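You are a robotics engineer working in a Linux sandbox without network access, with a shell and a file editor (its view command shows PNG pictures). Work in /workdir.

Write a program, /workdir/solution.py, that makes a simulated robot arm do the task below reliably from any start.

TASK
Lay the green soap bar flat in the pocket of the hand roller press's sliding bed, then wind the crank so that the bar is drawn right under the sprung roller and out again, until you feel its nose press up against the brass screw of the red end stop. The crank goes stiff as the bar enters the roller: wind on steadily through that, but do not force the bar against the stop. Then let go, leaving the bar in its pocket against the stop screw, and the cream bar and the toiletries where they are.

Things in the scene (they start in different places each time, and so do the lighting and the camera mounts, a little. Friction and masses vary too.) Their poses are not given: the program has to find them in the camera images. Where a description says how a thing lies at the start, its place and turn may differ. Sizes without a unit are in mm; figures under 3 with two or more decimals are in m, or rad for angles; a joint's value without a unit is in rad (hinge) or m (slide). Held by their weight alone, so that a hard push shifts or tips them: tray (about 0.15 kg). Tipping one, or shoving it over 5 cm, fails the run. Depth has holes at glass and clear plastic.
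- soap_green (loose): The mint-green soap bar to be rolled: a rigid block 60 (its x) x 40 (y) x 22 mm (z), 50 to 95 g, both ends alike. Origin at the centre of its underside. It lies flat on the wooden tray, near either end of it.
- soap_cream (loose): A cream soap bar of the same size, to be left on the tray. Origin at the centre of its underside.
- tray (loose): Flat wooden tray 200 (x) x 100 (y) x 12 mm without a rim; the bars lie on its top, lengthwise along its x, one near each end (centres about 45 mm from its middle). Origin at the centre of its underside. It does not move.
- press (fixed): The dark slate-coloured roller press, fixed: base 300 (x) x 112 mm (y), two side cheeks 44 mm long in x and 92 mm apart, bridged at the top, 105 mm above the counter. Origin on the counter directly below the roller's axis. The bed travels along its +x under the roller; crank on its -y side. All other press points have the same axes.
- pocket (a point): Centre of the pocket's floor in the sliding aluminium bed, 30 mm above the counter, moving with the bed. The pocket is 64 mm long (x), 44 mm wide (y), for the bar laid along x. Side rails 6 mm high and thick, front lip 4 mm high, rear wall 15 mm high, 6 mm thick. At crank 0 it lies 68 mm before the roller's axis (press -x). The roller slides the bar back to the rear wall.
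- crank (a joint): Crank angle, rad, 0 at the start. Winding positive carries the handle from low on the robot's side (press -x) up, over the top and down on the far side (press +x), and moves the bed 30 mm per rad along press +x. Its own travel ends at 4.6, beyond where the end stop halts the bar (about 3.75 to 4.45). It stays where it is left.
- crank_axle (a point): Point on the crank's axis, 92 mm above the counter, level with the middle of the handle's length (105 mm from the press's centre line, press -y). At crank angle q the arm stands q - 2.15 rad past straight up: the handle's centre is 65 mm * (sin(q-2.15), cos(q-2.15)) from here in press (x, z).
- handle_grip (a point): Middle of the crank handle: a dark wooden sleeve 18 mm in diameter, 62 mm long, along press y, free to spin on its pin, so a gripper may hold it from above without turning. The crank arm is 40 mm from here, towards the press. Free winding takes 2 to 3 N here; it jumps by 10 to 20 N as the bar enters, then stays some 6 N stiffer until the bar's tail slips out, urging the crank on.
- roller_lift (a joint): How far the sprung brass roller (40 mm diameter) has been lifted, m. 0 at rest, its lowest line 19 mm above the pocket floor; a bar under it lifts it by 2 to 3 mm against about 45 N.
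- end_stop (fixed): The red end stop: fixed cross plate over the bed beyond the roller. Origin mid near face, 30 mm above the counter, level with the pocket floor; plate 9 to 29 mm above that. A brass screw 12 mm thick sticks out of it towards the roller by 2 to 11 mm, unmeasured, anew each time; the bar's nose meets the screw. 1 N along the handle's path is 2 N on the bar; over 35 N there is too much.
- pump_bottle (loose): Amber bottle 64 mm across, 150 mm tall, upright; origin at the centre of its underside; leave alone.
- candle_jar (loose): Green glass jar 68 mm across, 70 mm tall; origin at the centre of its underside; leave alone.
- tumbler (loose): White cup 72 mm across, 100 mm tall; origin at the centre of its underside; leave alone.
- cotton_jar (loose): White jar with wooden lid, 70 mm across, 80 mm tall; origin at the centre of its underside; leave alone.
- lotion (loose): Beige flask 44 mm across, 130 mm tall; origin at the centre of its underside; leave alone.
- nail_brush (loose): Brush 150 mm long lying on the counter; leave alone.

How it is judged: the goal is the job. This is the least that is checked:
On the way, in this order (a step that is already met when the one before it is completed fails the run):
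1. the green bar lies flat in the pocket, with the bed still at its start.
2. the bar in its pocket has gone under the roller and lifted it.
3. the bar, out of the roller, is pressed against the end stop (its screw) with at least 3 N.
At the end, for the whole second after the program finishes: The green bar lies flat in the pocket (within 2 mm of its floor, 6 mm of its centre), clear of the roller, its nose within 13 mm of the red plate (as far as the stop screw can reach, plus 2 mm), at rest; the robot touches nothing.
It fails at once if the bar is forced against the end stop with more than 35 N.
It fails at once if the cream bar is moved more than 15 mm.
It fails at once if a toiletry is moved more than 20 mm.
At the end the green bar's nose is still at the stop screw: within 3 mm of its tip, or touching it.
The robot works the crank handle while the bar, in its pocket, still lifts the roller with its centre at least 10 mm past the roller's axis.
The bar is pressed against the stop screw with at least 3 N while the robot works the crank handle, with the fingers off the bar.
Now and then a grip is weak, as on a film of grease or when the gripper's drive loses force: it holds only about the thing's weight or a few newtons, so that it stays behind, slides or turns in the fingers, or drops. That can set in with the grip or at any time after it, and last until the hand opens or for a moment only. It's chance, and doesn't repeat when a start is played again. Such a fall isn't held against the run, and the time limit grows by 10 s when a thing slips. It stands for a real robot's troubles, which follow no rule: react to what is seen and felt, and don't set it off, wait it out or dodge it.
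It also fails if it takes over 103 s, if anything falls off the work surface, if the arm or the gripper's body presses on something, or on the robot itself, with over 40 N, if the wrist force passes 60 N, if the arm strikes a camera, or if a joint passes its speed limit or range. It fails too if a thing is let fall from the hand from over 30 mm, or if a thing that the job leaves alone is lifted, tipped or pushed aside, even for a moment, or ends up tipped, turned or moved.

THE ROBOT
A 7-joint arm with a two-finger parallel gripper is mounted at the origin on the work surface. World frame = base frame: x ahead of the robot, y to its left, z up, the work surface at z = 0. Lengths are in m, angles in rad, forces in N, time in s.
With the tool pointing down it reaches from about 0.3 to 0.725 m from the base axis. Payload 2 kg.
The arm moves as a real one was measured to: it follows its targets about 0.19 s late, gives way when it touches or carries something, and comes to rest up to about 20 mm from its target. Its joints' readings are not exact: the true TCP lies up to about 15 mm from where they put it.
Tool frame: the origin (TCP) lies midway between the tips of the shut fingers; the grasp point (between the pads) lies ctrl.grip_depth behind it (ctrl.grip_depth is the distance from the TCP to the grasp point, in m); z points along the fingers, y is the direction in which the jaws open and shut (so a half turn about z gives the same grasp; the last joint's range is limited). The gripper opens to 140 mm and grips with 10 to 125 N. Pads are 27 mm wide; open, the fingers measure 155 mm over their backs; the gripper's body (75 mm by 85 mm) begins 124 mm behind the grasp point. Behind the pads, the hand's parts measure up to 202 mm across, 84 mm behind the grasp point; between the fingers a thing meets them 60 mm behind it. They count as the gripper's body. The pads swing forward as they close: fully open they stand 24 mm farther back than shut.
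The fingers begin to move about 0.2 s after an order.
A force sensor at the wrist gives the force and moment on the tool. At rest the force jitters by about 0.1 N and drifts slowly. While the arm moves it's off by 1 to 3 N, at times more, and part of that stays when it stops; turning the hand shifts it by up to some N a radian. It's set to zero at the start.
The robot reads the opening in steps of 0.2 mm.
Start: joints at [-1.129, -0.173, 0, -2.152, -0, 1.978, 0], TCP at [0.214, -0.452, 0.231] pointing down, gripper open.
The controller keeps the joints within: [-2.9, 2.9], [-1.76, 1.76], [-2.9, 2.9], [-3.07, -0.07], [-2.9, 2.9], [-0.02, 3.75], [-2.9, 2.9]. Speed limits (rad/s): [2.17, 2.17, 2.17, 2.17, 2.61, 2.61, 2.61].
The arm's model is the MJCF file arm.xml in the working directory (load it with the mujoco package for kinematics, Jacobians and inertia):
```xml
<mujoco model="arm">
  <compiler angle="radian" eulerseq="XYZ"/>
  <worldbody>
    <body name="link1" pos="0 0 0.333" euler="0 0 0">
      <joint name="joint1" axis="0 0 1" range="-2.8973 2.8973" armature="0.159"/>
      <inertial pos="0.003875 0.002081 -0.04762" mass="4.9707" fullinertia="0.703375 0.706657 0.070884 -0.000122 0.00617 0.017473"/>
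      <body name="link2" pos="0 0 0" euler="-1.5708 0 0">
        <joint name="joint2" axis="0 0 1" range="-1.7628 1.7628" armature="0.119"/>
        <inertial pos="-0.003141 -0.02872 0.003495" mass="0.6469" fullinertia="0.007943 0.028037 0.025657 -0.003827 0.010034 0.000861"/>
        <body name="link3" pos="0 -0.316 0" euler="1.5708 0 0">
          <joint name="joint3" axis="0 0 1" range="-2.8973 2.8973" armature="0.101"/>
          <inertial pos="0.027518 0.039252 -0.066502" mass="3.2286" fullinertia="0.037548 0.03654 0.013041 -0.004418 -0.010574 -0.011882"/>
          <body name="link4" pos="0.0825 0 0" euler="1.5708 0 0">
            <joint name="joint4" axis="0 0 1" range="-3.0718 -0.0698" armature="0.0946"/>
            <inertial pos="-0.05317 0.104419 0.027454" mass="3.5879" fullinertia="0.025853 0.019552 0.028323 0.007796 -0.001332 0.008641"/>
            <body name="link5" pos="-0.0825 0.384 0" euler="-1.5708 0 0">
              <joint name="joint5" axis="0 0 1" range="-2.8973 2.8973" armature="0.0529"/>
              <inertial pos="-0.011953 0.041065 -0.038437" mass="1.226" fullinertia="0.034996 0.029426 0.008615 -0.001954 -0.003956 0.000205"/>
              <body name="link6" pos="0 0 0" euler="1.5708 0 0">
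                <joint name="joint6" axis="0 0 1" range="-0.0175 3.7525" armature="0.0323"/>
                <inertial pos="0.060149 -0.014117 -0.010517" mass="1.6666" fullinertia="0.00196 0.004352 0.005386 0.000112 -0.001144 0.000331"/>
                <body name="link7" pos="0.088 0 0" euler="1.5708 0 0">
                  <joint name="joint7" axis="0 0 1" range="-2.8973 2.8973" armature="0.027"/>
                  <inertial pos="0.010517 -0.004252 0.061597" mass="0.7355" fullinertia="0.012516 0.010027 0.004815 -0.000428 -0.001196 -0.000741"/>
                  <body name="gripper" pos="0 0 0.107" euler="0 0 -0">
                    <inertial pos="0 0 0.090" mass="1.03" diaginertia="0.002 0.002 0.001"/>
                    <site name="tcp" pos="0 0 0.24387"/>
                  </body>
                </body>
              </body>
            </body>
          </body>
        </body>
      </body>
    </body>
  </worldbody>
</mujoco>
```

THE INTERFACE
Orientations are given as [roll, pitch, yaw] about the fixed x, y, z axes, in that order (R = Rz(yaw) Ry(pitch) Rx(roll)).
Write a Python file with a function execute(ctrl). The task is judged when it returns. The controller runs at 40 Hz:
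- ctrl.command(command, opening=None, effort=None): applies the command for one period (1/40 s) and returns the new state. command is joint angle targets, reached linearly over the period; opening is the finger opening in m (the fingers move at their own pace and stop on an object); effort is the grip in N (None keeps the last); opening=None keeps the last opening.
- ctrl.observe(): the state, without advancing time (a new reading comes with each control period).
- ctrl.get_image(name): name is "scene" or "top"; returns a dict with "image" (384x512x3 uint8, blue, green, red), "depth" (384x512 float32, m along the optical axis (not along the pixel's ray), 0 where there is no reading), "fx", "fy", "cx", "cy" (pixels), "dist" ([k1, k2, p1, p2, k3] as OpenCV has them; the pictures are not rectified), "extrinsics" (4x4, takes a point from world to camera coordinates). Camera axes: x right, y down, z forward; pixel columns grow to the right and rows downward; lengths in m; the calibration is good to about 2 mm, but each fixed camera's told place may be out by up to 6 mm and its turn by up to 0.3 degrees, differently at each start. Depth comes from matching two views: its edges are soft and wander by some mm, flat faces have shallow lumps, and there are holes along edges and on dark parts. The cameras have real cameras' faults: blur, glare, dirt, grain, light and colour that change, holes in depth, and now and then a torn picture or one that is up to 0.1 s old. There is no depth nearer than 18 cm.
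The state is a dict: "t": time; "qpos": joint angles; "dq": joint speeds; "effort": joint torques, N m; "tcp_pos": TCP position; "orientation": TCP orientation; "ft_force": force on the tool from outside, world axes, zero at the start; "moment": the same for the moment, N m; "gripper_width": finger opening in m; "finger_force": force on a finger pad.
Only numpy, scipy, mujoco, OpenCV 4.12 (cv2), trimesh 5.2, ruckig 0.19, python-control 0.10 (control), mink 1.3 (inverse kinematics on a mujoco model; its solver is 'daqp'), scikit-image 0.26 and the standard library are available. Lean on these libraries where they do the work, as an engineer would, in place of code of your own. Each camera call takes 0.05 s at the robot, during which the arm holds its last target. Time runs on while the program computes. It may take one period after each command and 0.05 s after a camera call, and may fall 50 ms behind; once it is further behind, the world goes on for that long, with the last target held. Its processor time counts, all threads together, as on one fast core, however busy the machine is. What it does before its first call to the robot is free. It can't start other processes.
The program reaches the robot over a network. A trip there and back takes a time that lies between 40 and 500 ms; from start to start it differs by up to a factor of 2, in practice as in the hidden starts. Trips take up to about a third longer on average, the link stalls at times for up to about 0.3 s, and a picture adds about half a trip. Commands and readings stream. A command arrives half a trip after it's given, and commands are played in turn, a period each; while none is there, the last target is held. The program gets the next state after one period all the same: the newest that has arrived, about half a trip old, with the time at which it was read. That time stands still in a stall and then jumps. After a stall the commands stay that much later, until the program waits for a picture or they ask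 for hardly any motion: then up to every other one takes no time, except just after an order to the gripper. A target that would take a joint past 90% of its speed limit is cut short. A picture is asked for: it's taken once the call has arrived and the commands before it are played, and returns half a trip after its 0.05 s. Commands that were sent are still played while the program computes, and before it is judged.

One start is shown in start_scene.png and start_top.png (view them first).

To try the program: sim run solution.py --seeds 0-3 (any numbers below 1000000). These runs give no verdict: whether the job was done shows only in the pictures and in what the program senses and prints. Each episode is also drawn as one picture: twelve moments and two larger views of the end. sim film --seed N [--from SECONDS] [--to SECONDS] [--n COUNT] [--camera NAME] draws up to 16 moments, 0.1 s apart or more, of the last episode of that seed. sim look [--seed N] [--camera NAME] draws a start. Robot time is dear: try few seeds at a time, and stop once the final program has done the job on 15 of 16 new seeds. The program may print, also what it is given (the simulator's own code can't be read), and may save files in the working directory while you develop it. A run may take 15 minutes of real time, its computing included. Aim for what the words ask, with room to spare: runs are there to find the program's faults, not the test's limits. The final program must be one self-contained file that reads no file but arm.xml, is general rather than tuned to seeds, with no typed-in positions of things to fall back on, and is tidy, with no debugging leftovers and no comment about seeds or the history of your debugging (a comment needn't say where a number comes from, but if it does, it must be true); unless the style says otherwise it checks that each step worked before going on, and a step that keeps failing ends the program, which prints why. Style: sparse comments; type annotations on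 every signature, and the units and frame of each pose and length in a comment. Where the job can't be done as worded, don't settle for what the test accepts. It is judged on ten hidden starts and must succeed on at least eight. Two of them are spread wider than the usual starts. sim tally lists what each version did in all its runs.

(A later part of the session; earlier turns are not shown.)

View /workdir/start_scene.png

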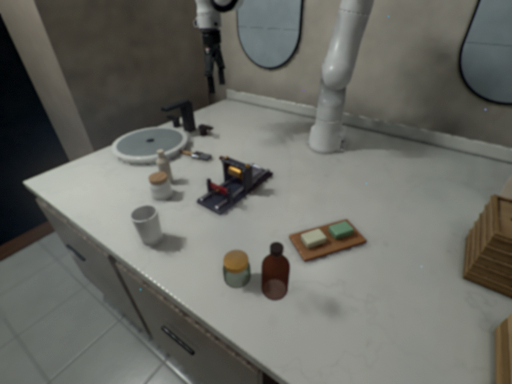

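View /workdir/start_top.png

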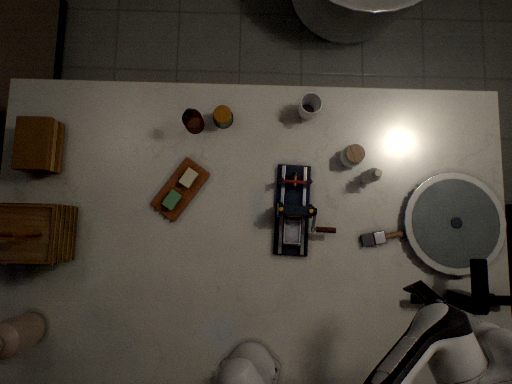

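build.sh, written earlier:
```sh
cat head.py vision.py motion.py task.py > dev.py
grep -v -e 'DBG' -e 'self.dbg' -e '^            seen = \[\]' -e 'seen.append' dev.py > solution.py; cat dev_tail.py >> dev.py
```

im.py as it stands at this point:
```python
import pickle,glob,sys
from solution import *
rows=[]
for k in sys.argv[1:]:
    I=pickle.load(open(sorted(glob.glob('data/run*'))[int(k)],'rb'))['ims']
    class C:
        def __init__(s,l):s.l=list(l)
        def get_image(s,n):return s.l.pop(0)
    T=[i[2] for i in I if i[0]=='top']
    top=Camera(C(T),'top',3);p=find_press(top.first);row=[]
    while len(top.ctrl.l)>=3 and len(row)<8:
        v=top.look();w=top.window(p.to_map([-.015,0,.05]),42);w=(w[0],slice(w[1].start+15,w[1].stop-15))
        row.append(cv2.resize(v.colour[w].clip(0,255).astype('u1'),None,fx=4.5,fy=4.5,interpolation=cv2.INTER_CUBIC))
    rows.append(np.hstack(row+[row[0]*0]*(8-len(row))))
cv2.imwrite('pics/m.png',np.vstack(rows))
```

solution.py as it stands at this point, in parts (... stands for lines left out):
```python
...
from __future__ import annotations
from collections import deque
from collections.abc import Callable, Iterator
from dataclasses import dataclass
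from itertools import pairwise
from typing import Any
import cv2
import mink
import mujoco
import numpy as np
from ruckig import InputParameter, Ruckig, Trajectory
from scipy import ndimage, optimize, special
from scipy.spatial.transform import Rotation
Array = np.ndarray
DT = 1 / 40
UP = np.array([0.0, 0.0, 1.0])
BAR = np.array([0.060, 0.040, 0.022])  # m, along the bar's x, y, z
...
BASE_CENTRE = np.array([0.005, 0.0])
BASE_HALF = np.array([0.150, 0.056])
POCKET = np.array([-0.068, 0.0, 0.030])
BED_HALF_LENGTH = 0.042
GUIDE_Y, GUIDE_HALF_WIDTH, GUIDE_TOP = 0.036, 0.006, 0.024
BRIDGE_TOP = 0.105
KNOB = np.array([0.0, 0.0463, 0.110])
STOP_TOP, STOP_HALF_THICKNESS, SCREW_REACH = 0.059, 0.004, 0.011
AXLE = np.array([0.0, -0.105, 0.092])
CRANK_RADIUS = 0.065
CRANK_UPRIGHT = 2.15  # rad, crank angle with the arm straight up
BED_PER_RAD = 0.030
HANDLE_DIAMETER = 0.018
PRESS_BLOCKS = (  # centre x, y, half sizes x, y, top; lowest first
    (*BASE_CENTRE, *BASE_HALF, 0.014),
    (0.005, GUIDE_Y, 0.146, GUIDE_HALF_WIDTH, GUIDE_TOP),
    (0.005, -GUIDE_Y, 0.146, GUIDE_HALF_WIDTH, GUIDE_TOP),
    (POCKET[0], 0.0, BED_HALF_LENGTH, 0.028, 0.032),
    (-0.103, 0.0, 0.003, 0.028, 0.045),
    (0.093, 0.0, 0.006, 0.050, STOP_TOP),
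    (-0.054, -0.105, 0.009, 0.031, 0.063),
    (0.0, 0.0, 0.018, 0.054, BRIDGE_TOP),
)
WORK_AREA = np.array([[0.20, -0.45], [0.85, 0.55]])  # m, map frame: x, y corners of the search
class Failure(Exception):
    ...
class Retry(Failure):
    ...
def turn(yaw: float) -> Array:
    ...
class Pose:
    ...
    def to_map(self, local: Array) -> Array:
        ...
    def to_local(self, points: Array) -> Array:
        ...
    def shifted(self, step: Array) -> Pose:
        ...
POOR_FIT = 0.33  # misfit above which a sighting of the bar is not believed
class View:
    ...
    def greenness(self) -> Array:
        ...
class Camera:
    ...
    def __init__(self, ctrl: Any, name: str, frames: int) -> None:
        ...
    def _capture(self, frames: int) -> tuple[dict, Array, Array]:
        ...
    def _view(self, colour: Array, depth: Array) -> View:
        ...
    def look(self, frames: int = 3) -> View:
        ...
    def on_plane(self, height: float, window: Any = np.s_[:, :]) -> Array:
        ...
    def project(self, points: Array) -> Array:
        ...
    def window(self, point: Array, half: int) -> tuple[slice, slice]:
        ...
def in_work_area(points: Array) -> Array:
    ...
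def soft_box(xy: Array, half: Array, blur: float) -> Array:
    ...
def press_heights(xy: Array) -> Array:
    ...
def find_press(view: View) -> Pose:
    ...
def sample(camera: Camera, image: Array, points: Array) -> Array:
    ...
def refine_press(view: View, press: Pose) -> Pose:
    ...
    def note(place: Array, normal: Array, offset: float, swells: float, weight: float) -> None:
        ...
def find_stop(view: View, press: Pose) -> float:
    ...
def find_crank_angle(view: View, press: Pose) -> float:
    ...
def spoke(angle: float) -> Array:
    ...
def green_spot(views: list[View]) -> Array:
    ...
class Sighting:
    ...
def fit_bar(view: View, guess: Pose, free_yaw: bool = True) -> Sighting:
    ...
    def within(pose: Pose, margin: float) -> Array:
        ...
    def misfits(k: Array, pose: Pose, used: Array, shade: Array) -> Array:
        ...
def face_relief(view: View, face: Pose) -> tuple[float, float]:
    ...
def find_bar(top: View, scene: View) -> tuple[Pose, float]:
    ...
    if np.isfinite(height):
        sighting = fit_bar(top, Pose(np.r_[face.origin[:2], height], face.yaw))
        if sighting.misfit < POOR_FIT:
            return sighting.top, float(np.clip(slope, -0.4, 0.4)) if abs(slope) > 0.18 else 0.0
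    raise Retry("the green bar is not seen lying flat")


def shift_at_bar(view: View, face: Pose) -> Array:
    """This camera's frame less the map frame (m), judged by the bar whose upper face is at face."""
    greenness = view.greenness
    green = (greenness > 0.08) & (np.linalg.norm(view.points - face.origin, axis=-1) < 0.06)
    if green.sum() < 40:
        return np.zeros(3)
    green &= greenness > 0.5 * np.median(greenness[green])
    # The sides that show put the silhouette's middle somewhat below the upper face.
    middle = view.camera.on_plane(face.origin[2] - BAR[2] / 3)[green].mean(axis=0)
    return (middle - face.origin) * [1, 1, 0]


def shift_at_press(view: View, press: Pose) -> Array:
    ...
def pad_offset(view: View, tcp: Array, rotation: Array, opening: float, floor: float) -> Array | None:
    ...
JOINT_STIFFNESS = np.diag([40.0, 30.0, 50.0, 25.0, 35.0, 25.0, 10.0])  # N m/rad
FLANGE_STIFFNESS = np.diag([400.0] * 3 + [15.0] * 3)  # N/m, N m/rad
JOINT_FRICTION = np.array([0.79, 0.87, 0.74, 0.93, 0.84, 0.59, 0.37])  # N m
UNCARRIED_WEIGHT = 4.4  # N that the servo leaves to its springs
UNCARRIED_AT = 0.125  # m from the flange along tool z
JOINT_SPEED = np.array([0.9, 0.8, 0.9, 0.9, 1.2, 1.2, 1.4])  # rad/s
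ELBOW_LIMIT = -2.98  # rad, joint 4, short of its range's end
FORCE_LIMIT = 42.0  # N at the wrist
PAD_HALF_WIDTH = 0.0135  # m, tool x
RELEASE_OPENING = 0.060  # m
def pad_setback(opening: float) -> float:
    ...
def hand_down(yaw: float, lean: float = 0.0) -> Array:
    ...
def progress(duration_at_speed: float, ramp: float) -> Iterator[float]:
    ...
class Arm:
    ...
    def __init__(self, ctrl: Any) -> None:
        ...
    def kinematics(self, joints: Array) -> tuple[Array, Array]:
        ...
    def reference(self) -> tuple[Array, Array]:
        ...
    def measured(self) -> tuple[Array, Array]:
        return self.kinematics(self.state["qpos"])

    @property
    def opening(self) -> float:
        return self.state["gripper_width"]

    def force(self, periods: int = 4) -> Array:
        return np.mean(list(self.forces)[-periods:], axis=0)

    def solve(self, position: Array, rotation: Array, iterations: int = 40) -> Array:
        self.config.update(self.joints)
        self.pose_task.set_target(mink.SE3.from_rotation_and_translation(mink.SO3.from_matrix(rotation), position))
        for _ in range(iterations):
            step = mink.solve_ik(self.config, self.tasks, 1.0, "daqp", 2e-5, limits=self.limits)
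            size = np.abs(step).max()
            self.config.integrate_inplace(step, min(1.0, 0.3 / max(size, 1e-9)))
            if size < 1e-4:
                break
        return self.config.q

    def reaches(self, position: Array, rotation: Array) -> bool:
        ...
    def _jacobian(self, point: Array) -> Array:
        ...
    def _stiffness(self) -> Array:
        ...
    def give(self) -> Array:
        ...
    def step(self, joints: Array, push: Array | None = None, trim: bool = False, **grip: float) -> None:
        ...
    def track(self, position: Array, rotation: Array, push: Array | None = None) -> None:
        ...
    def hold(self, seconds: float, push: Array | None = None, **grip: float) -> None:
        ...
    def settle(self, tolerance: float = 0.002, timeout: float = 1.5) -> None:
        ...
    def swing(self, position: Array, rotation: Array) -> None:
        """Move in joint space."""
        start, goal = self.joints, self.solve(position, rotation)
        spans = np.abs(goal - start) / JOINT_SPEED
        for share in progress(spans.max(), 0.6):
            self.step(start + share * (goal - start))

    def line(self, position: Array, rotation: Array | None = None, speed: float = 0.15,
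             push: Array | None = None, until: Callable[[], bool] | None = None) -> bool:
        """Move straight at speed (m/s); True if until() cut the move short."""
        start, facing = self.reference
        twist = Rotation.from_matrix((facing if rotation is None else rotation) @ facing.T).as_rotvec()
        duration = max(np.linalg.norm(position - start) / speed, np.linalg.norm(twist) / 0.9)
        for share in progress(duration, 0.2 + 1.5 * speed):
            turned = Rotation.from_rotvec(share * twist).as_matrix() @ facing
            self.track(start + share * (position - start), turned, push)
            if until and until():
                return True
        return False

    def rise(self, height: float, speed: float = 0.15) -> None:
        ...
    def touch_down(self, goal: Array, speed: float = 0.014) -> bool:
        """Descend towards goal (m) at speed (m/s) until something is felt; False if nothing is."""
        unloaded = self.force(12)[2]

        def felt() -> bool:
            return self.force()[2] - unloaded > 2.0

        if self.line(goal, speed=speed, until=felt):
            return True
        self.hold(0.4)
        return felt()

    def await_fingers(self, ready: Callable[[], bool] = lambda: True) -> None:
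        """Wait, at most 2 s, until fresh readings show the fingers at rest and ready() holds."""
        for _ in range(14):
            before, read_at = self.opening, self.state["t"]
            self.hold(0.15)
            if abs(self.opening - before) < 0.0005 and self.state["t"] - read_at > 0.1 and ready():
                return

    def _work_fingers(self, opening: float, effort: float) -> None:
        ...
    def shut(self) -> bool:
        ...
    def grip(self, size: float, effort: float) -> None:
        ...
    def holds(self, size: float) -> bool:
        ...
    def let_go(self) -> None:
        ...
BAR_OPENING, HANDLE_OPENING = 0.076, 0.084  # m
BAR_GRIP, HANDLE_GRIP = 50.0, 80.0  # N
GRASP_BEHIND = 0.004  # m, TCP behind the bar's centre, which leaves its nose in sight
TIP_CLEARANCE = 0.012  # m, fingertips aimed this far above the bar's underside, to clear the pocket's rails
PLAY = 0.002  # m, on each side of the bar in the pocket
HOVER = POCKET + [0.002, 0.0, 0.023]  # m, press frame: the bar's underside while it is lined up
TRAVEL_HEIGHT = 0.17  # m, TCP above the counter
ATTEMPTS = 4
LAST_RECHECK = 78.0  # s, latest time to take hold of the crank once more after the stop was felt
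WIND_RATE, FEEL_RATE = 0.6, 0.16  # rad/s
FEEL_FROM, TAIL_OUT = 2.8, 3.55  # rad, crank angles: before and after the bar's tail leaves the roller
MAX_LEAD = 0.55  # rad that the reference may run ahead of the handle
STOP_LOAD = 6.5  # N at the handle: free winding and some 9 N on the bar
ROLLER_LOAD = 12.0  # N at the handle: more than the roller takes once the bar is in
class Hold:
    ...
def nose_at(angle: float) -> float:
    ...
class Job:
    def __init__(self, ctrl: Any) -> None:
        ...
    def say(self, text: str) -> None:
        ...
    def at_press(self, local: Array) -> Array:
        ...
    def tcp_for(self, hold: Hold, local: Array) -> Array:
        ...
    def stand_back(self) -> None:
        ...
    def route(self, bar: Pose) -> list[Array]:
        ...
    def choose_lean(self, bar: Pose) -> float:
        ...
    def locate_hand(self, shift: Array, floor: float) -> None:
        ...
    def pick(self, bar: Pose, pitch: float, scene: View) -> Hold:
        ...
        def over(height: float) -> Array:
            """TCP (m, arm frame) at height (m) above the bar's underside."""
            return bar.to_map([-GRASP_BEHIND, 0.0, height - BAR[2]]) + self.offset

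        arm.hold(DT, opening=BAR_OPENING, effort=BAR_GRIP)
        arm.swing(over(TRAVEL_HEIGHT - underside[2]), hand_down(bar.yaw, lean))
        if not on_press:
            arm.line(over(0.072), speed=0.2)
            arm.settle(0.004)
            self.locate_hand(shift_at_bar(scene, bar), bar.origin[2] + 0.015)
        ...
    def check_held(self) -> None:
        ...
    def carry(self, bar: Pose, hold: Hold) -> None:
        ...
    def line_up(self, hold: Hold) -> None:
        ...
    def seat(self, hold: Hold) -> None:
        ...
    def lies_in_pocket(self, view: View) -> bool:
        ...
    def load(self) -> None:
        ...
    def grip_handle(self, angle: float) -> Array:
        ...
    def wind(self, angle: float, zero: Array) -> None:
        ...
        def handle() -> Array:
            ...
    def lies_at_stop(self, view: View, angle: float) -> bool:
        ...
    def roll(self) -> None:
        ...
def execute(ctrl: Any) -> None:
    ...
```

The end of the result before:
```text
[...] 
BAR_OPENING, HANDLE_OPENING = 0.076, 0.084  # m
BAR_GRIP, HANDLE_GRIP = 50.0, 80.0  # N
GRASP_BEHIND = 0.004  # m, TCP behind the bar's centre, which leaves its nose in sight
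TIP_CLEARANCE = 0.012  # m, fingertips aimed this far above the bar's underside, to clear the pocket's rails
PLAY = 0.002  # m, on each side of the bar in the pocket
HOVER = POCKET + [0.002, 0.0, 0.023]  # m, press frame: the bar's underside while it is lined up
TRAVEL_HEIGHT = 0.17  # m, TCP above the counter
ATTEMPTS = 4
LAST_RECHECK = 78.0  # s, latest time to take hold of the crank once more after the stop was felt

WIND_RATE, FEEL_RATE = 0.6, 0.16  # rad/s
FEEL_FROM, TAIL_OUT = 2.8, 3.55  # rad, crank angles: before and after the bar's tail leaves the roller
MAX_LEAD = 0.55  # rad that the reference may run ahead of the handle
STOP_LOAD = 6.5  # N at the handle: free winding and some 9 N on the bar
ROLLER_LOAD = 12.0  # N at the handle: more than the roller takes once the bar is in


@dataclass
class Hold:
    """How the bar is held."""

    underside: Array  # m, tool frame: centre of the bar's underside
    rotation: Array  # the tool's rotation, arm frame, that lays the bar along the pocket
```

```bash
cd /workdir; python - <<'E'
m=open('motion.py').read()
m=m.replace("""        if self.line(goal, speed=speed, until=felt):
            return True
""","""        while self.line(goal, speed=speed, until=felt):
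            self.hold(0.25)
            if felt():
                return True
""")
m=m.replace("""iterations: int = 40) -> Array:
""",'''iterations: int = 40) -> Array:
        """Joints (rad) for a TCP position (m) and rotation, starting from the reference."""
''')
m=m.replace("""    def force(self, periods: int = 4) -> Array:
""",'''    def force(self, periods: int = 4) -> Array:
        """The wrist's force (N), averaged over the last periods."""
''')
m=m.replace('"""Move in joint space."""','"""Move in joint space to a TCP position (m) and rotation."""').replace('"""Move straight at speed (m/s);','"""Move the TCP straight to position (m) at speed (m/s);')
m=m.replace("Wait, at most 2 s,","Wait, at most about 2 s,")
open('motion.py','w').write(m)
v=open('vision.py').read()
v=v.replace('''def shift_at_bar(view: View, face: Pose) -> Array:
    """This camera's frame less the map frame (m), judged by the bar whose upper face is at face."""''','''def shift_at_bar(view: View, face: Pose, press: Pose) -> Array:
    """This camera's frame less the map frame (m), judged by the bar's upper face or, failing that, the press."""''')
v=v.replace("""    if green.sum() < 40:
        return np.zeros(3)
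""","""    if green.sum() < 40:
        return shift_at_press(view, press)
""")
open('vision.py','w').write(v)
t=open('task.py').read()
t=t.replace("shift_at_bar(scene, bar)","shift_at_bar(scene, bar, self.press)")
open('task.py','w').write(t)
E
sh build.sh; md5sum solution.py; sim run solution.py --seeds 5000-5003; sim run solution.py --seeds 5004-5007
```

```text
d8438ec1188408811c98c7f04b2a927f  solution.py
seed 5000: ran (54.83 s, 0.47 s of it while the program computed)
  peaks (forces smoothed over 0.04 s; joint_speed as a share of its limit): {'wrist_N': 22.18, 'joint_speed': 0.53}
  printed:
     28.7 s  the bar lies in the pocket
     48.6 s  the crank halted at 4.04 rad, with 8.7 N on the handle
     52.9 s  the crank is seen at 4.08 rad, which puts the nose 3 mm from the red plate
     52.9 s  the bar lies against the stop
seed 5001: ran (59.35 s, 0.56 s of it while the program computed)
  peaks (forces smoothed over 0.04 s; joint_speed as a share of its limit): {'wrist_N': 21.21, 'joint_speed': 0.53}
  printed:
     29.1 s  the bar lies in the pocket
     52.3 s  the crank halted at 4.29 rad, with 8.3 N on the handle
     57.1 s  the crank is seen at 4.34 rad, which puts the nose 1 mm from the red plate
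     57.1 s  the bar lies against the stop
seed 5002: ran (54.5 s, 0.68 s of it while the program computed)
  peaks (forces smoothed over 0.04 s; joint_speed as a share of its limit): {'wrist_N': 21.32, 'joint_speed': 0.53}
  printed:
     28.0 s  the bar lies in the pocket
     47.9 s  the crank halted at 3.94 rad, with 9.4 N on the handle
     52.5 s  the crank is seen at 3.92 rad, which puts the nose 10 mm from the red plate
     52.5 s  the bar lies against the stop
seed 5003: ran (55.6 s, 0.53 s of it while the program computed)
  peaks (forces smoothed over 0.04 s; joint_speed as a share of its limit): {'wrist_N': 22.28, 'joint_speed': 0.48}
  printed:
     28.2 s  the bar lies in the pocket
     48.6 s  the crank halted at 3.99 rad, with 8.2 N on the handle
     53.6 s  the crank is seen at 4.00 rad, which puts the nose 9 mm from the red plate
     53.6 s  the bar lies against the stop
seed 5000 drawn, picture: /workdir/pics/film_39_5000.png
seed 5001 drawn, picture: /workdir/pics/film_39_5001.png
seed 5002 drawn, picture: /workdir/pics/film_39_5002.png
seed 5003 drawn, picture: /workdir/pics/film_39_5003.png
4 run
seed 5004: ran (59.98 s, 0.52 s of it while the program computed)
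  peaks (forces smoothed over 0.04 s; joint_speed as a share of its limit): {'wrist_N': 21.38, 'joint_speed': 0.48}
  printed:
     30.3 s  the bar lies in the pocket
     52.7 s  the crank halted at 4.11 rad, with 8.7 N on the handle
     57.8 s  the crank is seen at 4.12 rad, which puts the nose 0 mm from the red plate
     57.8 s  the bar lies against the stop
seed 5005: ran (59.3 s, 0.82 s of it while the program computed)
  peaks (forces smoothed over 0.04 s; joint_speed as a share of its limit): {'wrist_N': 20.65, 'joint_speed': 0.53}
  printed:
     29.3 s  the bar lies in the pocket
     52.6 s  the crank halted at 4.34 rad, with 8.4 N on the handle
     57.2 s  the crank is seen at 4.36 rad, which puts the nose 1 mm from the red plate
     57.2 s  the bar lies against the stop
seed 5006: ran (56.82 s, 0.48 s of it while the program computed)
  peaks (forces smoothed over 0.04 s; joint_speed as a share of its limit): {'wrist_N': 20.86, 'joint_speed': 0.47}
  printed:
     28.6 s  the bar lies in the pocket
     49.9 s  the crank halted at 4.08 rad, with 8.4 N on the handle
     54.8 s  the crank is seen at 4.10 rad, which puts the nose 5 mm from the red plate
     54.8 s  the bar lies against the stop
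seed 5007: ran (57.2 s, 0.52 s of it while the program computed)
  peaks (forces smoothed over 0.04 s; joint_speed as a share of its limit): {'wrist_N': 22.78, 'joint_speed': 0.47}
  printed:
     28.7 s  the bar lies in the pocket
     50.2 s  the crank halted at 3.91 rad, with 9.9 N on the handle
     55.1 s  the crank is seen at 3.92 rad, which puts the nose 7 mm from the red plate
     55.1 s  the bar lies against the stop
seed 5004 drawn, picture: /workdir/pics/film_43_5004.png
seed 5005 drawn, picture: /workdir/pics/film_43_5005.png
seed 5006 drawn, picture: /workdir/pics/film_43_5006.png
seed 5007 drawn, picture: /workdir/pics/film_43_5007.png
4 run
```

```bash
cd /workdir; sim run solution.py --seeds 5008-5011; sim run solution.py --seeds 5012-5015; sim tally | tail -2; python - <<'E'
import cv2,glob,numpy as np
T=[]
for s in range(5000,5016):
    I=cv2.imread(glob.glob(f'pics/film_*_{s}.png')[0])[675:,:600]
    T.append(cv2.putText(cv2.resize(I[105:335,140:450],None,fx=1.6,fy=1.6,interpolation=cv2.INTER_CUBIC),str(s),(4,360),0,.8,(0,0,255),2))
cv2.imwrite('pics/m.png',np.vstack([np.hstack(T[i:i+4]) for i in range(0,16,4)]))
E
```

View /workdir/pics/m.png

```text
seed 5008: ran (60.69 s, 0.51 s of it while the program computed)
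  peaks (forces smoothed over 0.04 s; joint_speed as a share of its limit): {'wrist_N': 22.74, 'joint_speed': 0.5}
  printed:
     31.0 s  the bar lies in the pocket
     53.4 s  the crank halted at 4.09 rad, with 8.6 N on the handle
     58.5 s  the crank is seen at 4.12 rad, which puts the nose 1 mm from the red plate
     58.5 s  the bar lies against the stop
seed 5009: ran (54.05 s, 0.53 s of it while the program computed)
  peaks (forces smoothed over 0.04 s; joint_speed as a share of its limit): {'wrist_N': 22.24, 'joint_speed': 0.53}
  printed:
     26.8 s  the bar lies in the pocket
     47.0 s  the crank halted at 3.98 rad, with 8.9 N on the handle
     51.9 s  the crank is seen at 4.00 rad, which puts the nose 8 mm from the red plate
     51.9 s  the bar lies against the stop
seed 5010: ran (56.79 s, 0.29 s of it while the program computed)
  peaks (forces smoothed over 0.04 s; joint_speed as a share of its limit): {'wrist_N': 20.75, 'joint_speed': 0.48}
  printed:
     28.1 s  the bar lies in the pocket
     49.7 s  the crank halted at 4.11 rad, with 8.1 N on the handle
     54.7 s  the crank is seen at 4.10 rad, which puts the nose 9 mm from the red plate
     54.7 s  the bar lies against the stop
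seed 5011: ran (60.21 s, 0.42 s of it while the program computed)
  peaks (forces smoothed over 0.04 s; joint_speed as a share of its limit): {'wrist_N': 22.41, 'joint_speed': 0.47}
  printed:
     28.9 s  the bar lies in the pocket
     53.0 s  the crank halted at 4.35 rad, with 8.2 N on the handle
     58.0 s  the crank is seen at 4.38 rad, which puts the nose 1 mm from the red plate
     58.0 s  the bar lies against the stop
seed 5008 drawn, picture: /workdir/pics/film_47_5008.png
seed 5009 drawn, picture: /workdir/pics/film_47_5009.png
seed 5010 drawn, picture: /workdir/pics/film_47_5010.png
seed 5011 drawn, picture: /workdir/pics/film_47_5011.png
4 run
seed 5012: ran (53.4 s, 0.42 s of it while the program computed)
  peaks (forces smoothed over 0.04 s; joint_speed as a share of its limit): {'wrist_N': 21.84, 'joint_speed': 0.52}
  printed:
     27.5 s  the bar lies in the pocket
     46.9 s  the crank halted at 3.94 rad, with 9.3 N on the handle
     51.4 s  the crank is seen at 3.98 rad, which puts the nose 9 mm from the red plate
     51.4 s  the bar lies against the stop
seed 5013: ran (52.6 s, 0.47 s of it while the program computed)
  peaks (forces smoothed over 0.04 s; joint_speed as a share of its limit): {'wrist_N': 22.2, 'joint_speed': 0.53}
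  printed:
     26.3 s  the bar lies in the pocket
     46.2 s  the crank halted at 3.99 rad, with 9.3 N on the handle
     50.7 s  the crank is seen at 4.06 rad, which puts the nose 4 mm from the red plate
     50.7 s  the bar lies against the stop
seed 5014: ran (54.58 s, 0.48 s of it while the program computed)
  peaks (forces smoothed over 0.04 s; joint_speed as a share of its limit): {'wrist_N': 20.81, 'joint_speed': 0.53}
  printed:
     27.3 s  the bar lies in the pocket
     47.9 s  the crank halted at 4.06 rad, with 8.7 N on the handle
     52.5 s  the crank is seen at 4.02 rad, which puts the nose 10 mm from the red plate
     52.5 s  the bar lies against the stop
seed 5015: ran (53.6 s, 0.58 s of it while the program computed)
  peaks (forces smoothed over 0.04 s; joint_speed as a share of its limit): {'wrist_N': 22.47, 'joint_speed': 0.53}
  printed:
     26.3 s  the bar lies in the pocket
     47.1 s  the crank halted at 4.15 rad, with 8.5 N on the handle
     51.7 s  the crank is seen at 4.18 rad, which puts the nose 1 mm from the red plate
     51.7 s  the bar lies against the stop
seed 5012 drawn, picture: /workdir/pics/film_51_5012.png
seed 5013 drawn, picture: /workdir/pics/film_51_5013.png
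seed 5014 drawn, picture: /workdir/pics/film_51_5014.png
seed 5015 drawn, picture: /workdir/pics/film_51_5015.png
4 run
version 16, dev.py: 3 runs, on seeds 14,101,239; peak wrist force 22 N, highest fall 0 mm, largest shift of a thing to be left alone 1 mm
version 17, solution.py as it stands: 16 runs, on seeds 5000-5015; peak wrist force 23 N, highest fall 1 mm, largest shift of a thing to be left alone 1 mm
```

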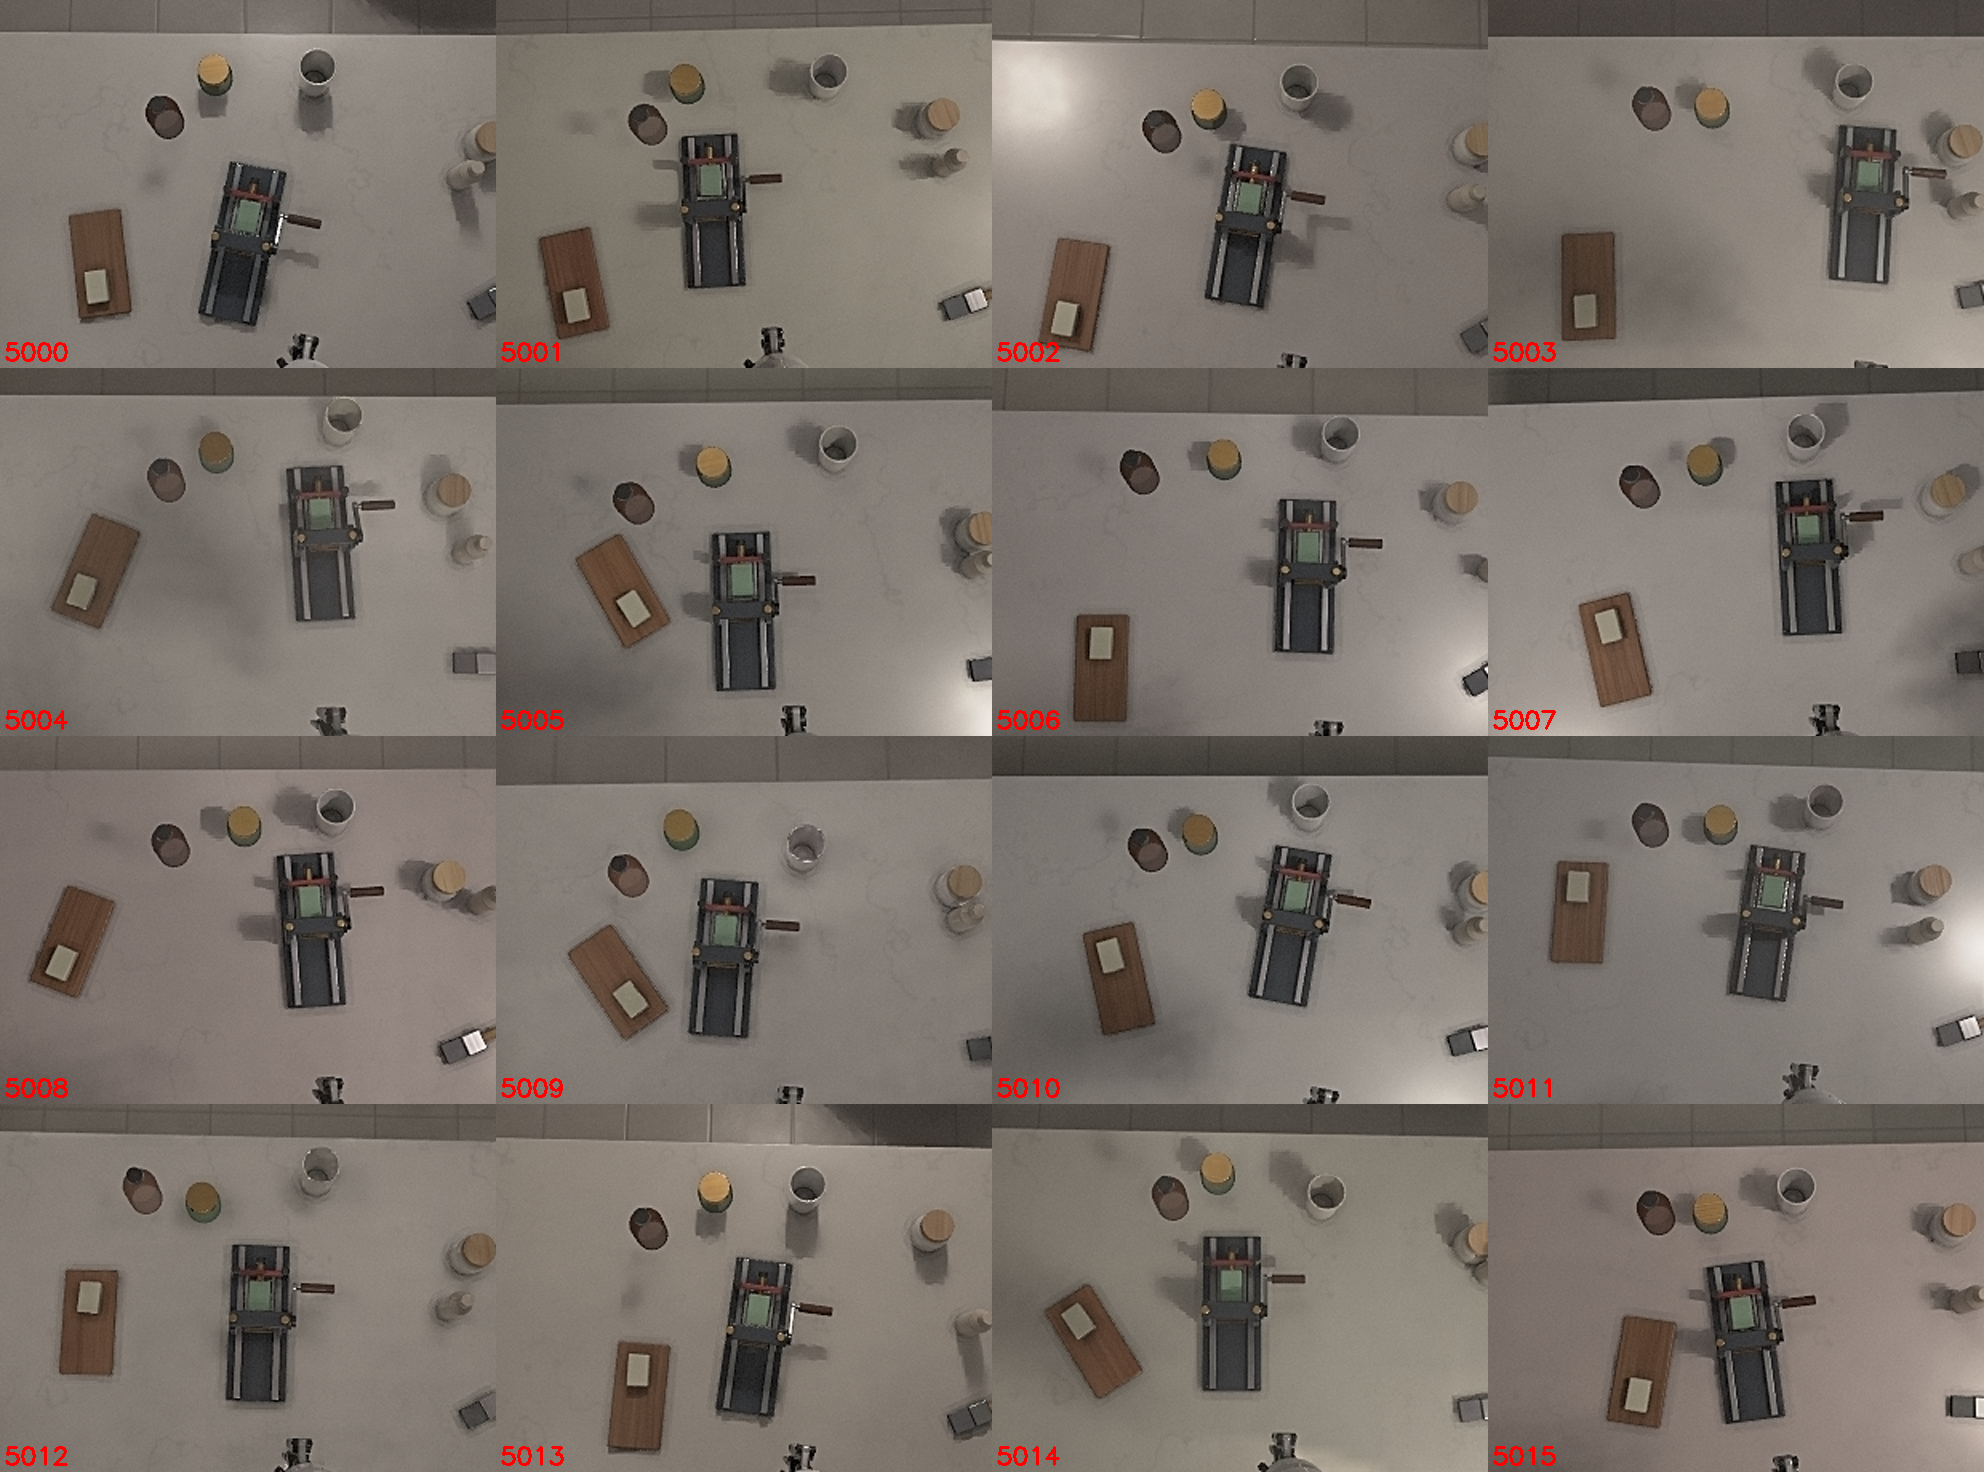

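```bash
cd /workdir; rm -rf data __pycache__ build.sh; find . -maxdepth 1 -name '*.py' ! -name solution.py -delete; md5sum solution.py; ls; sim tally | tail -1
```

```text
d8438ec1188408811c98c7f04b2a927f  solution.py
arm.xml
pics
solution.py
start_scene.png
start_top.png
version 17, solution.py as it stands: 16 runs, on seeds 5000-5015; peak wrist force 23 N, highest fall 1 mm, largest shift of a thing to be left alone 1 mm
```

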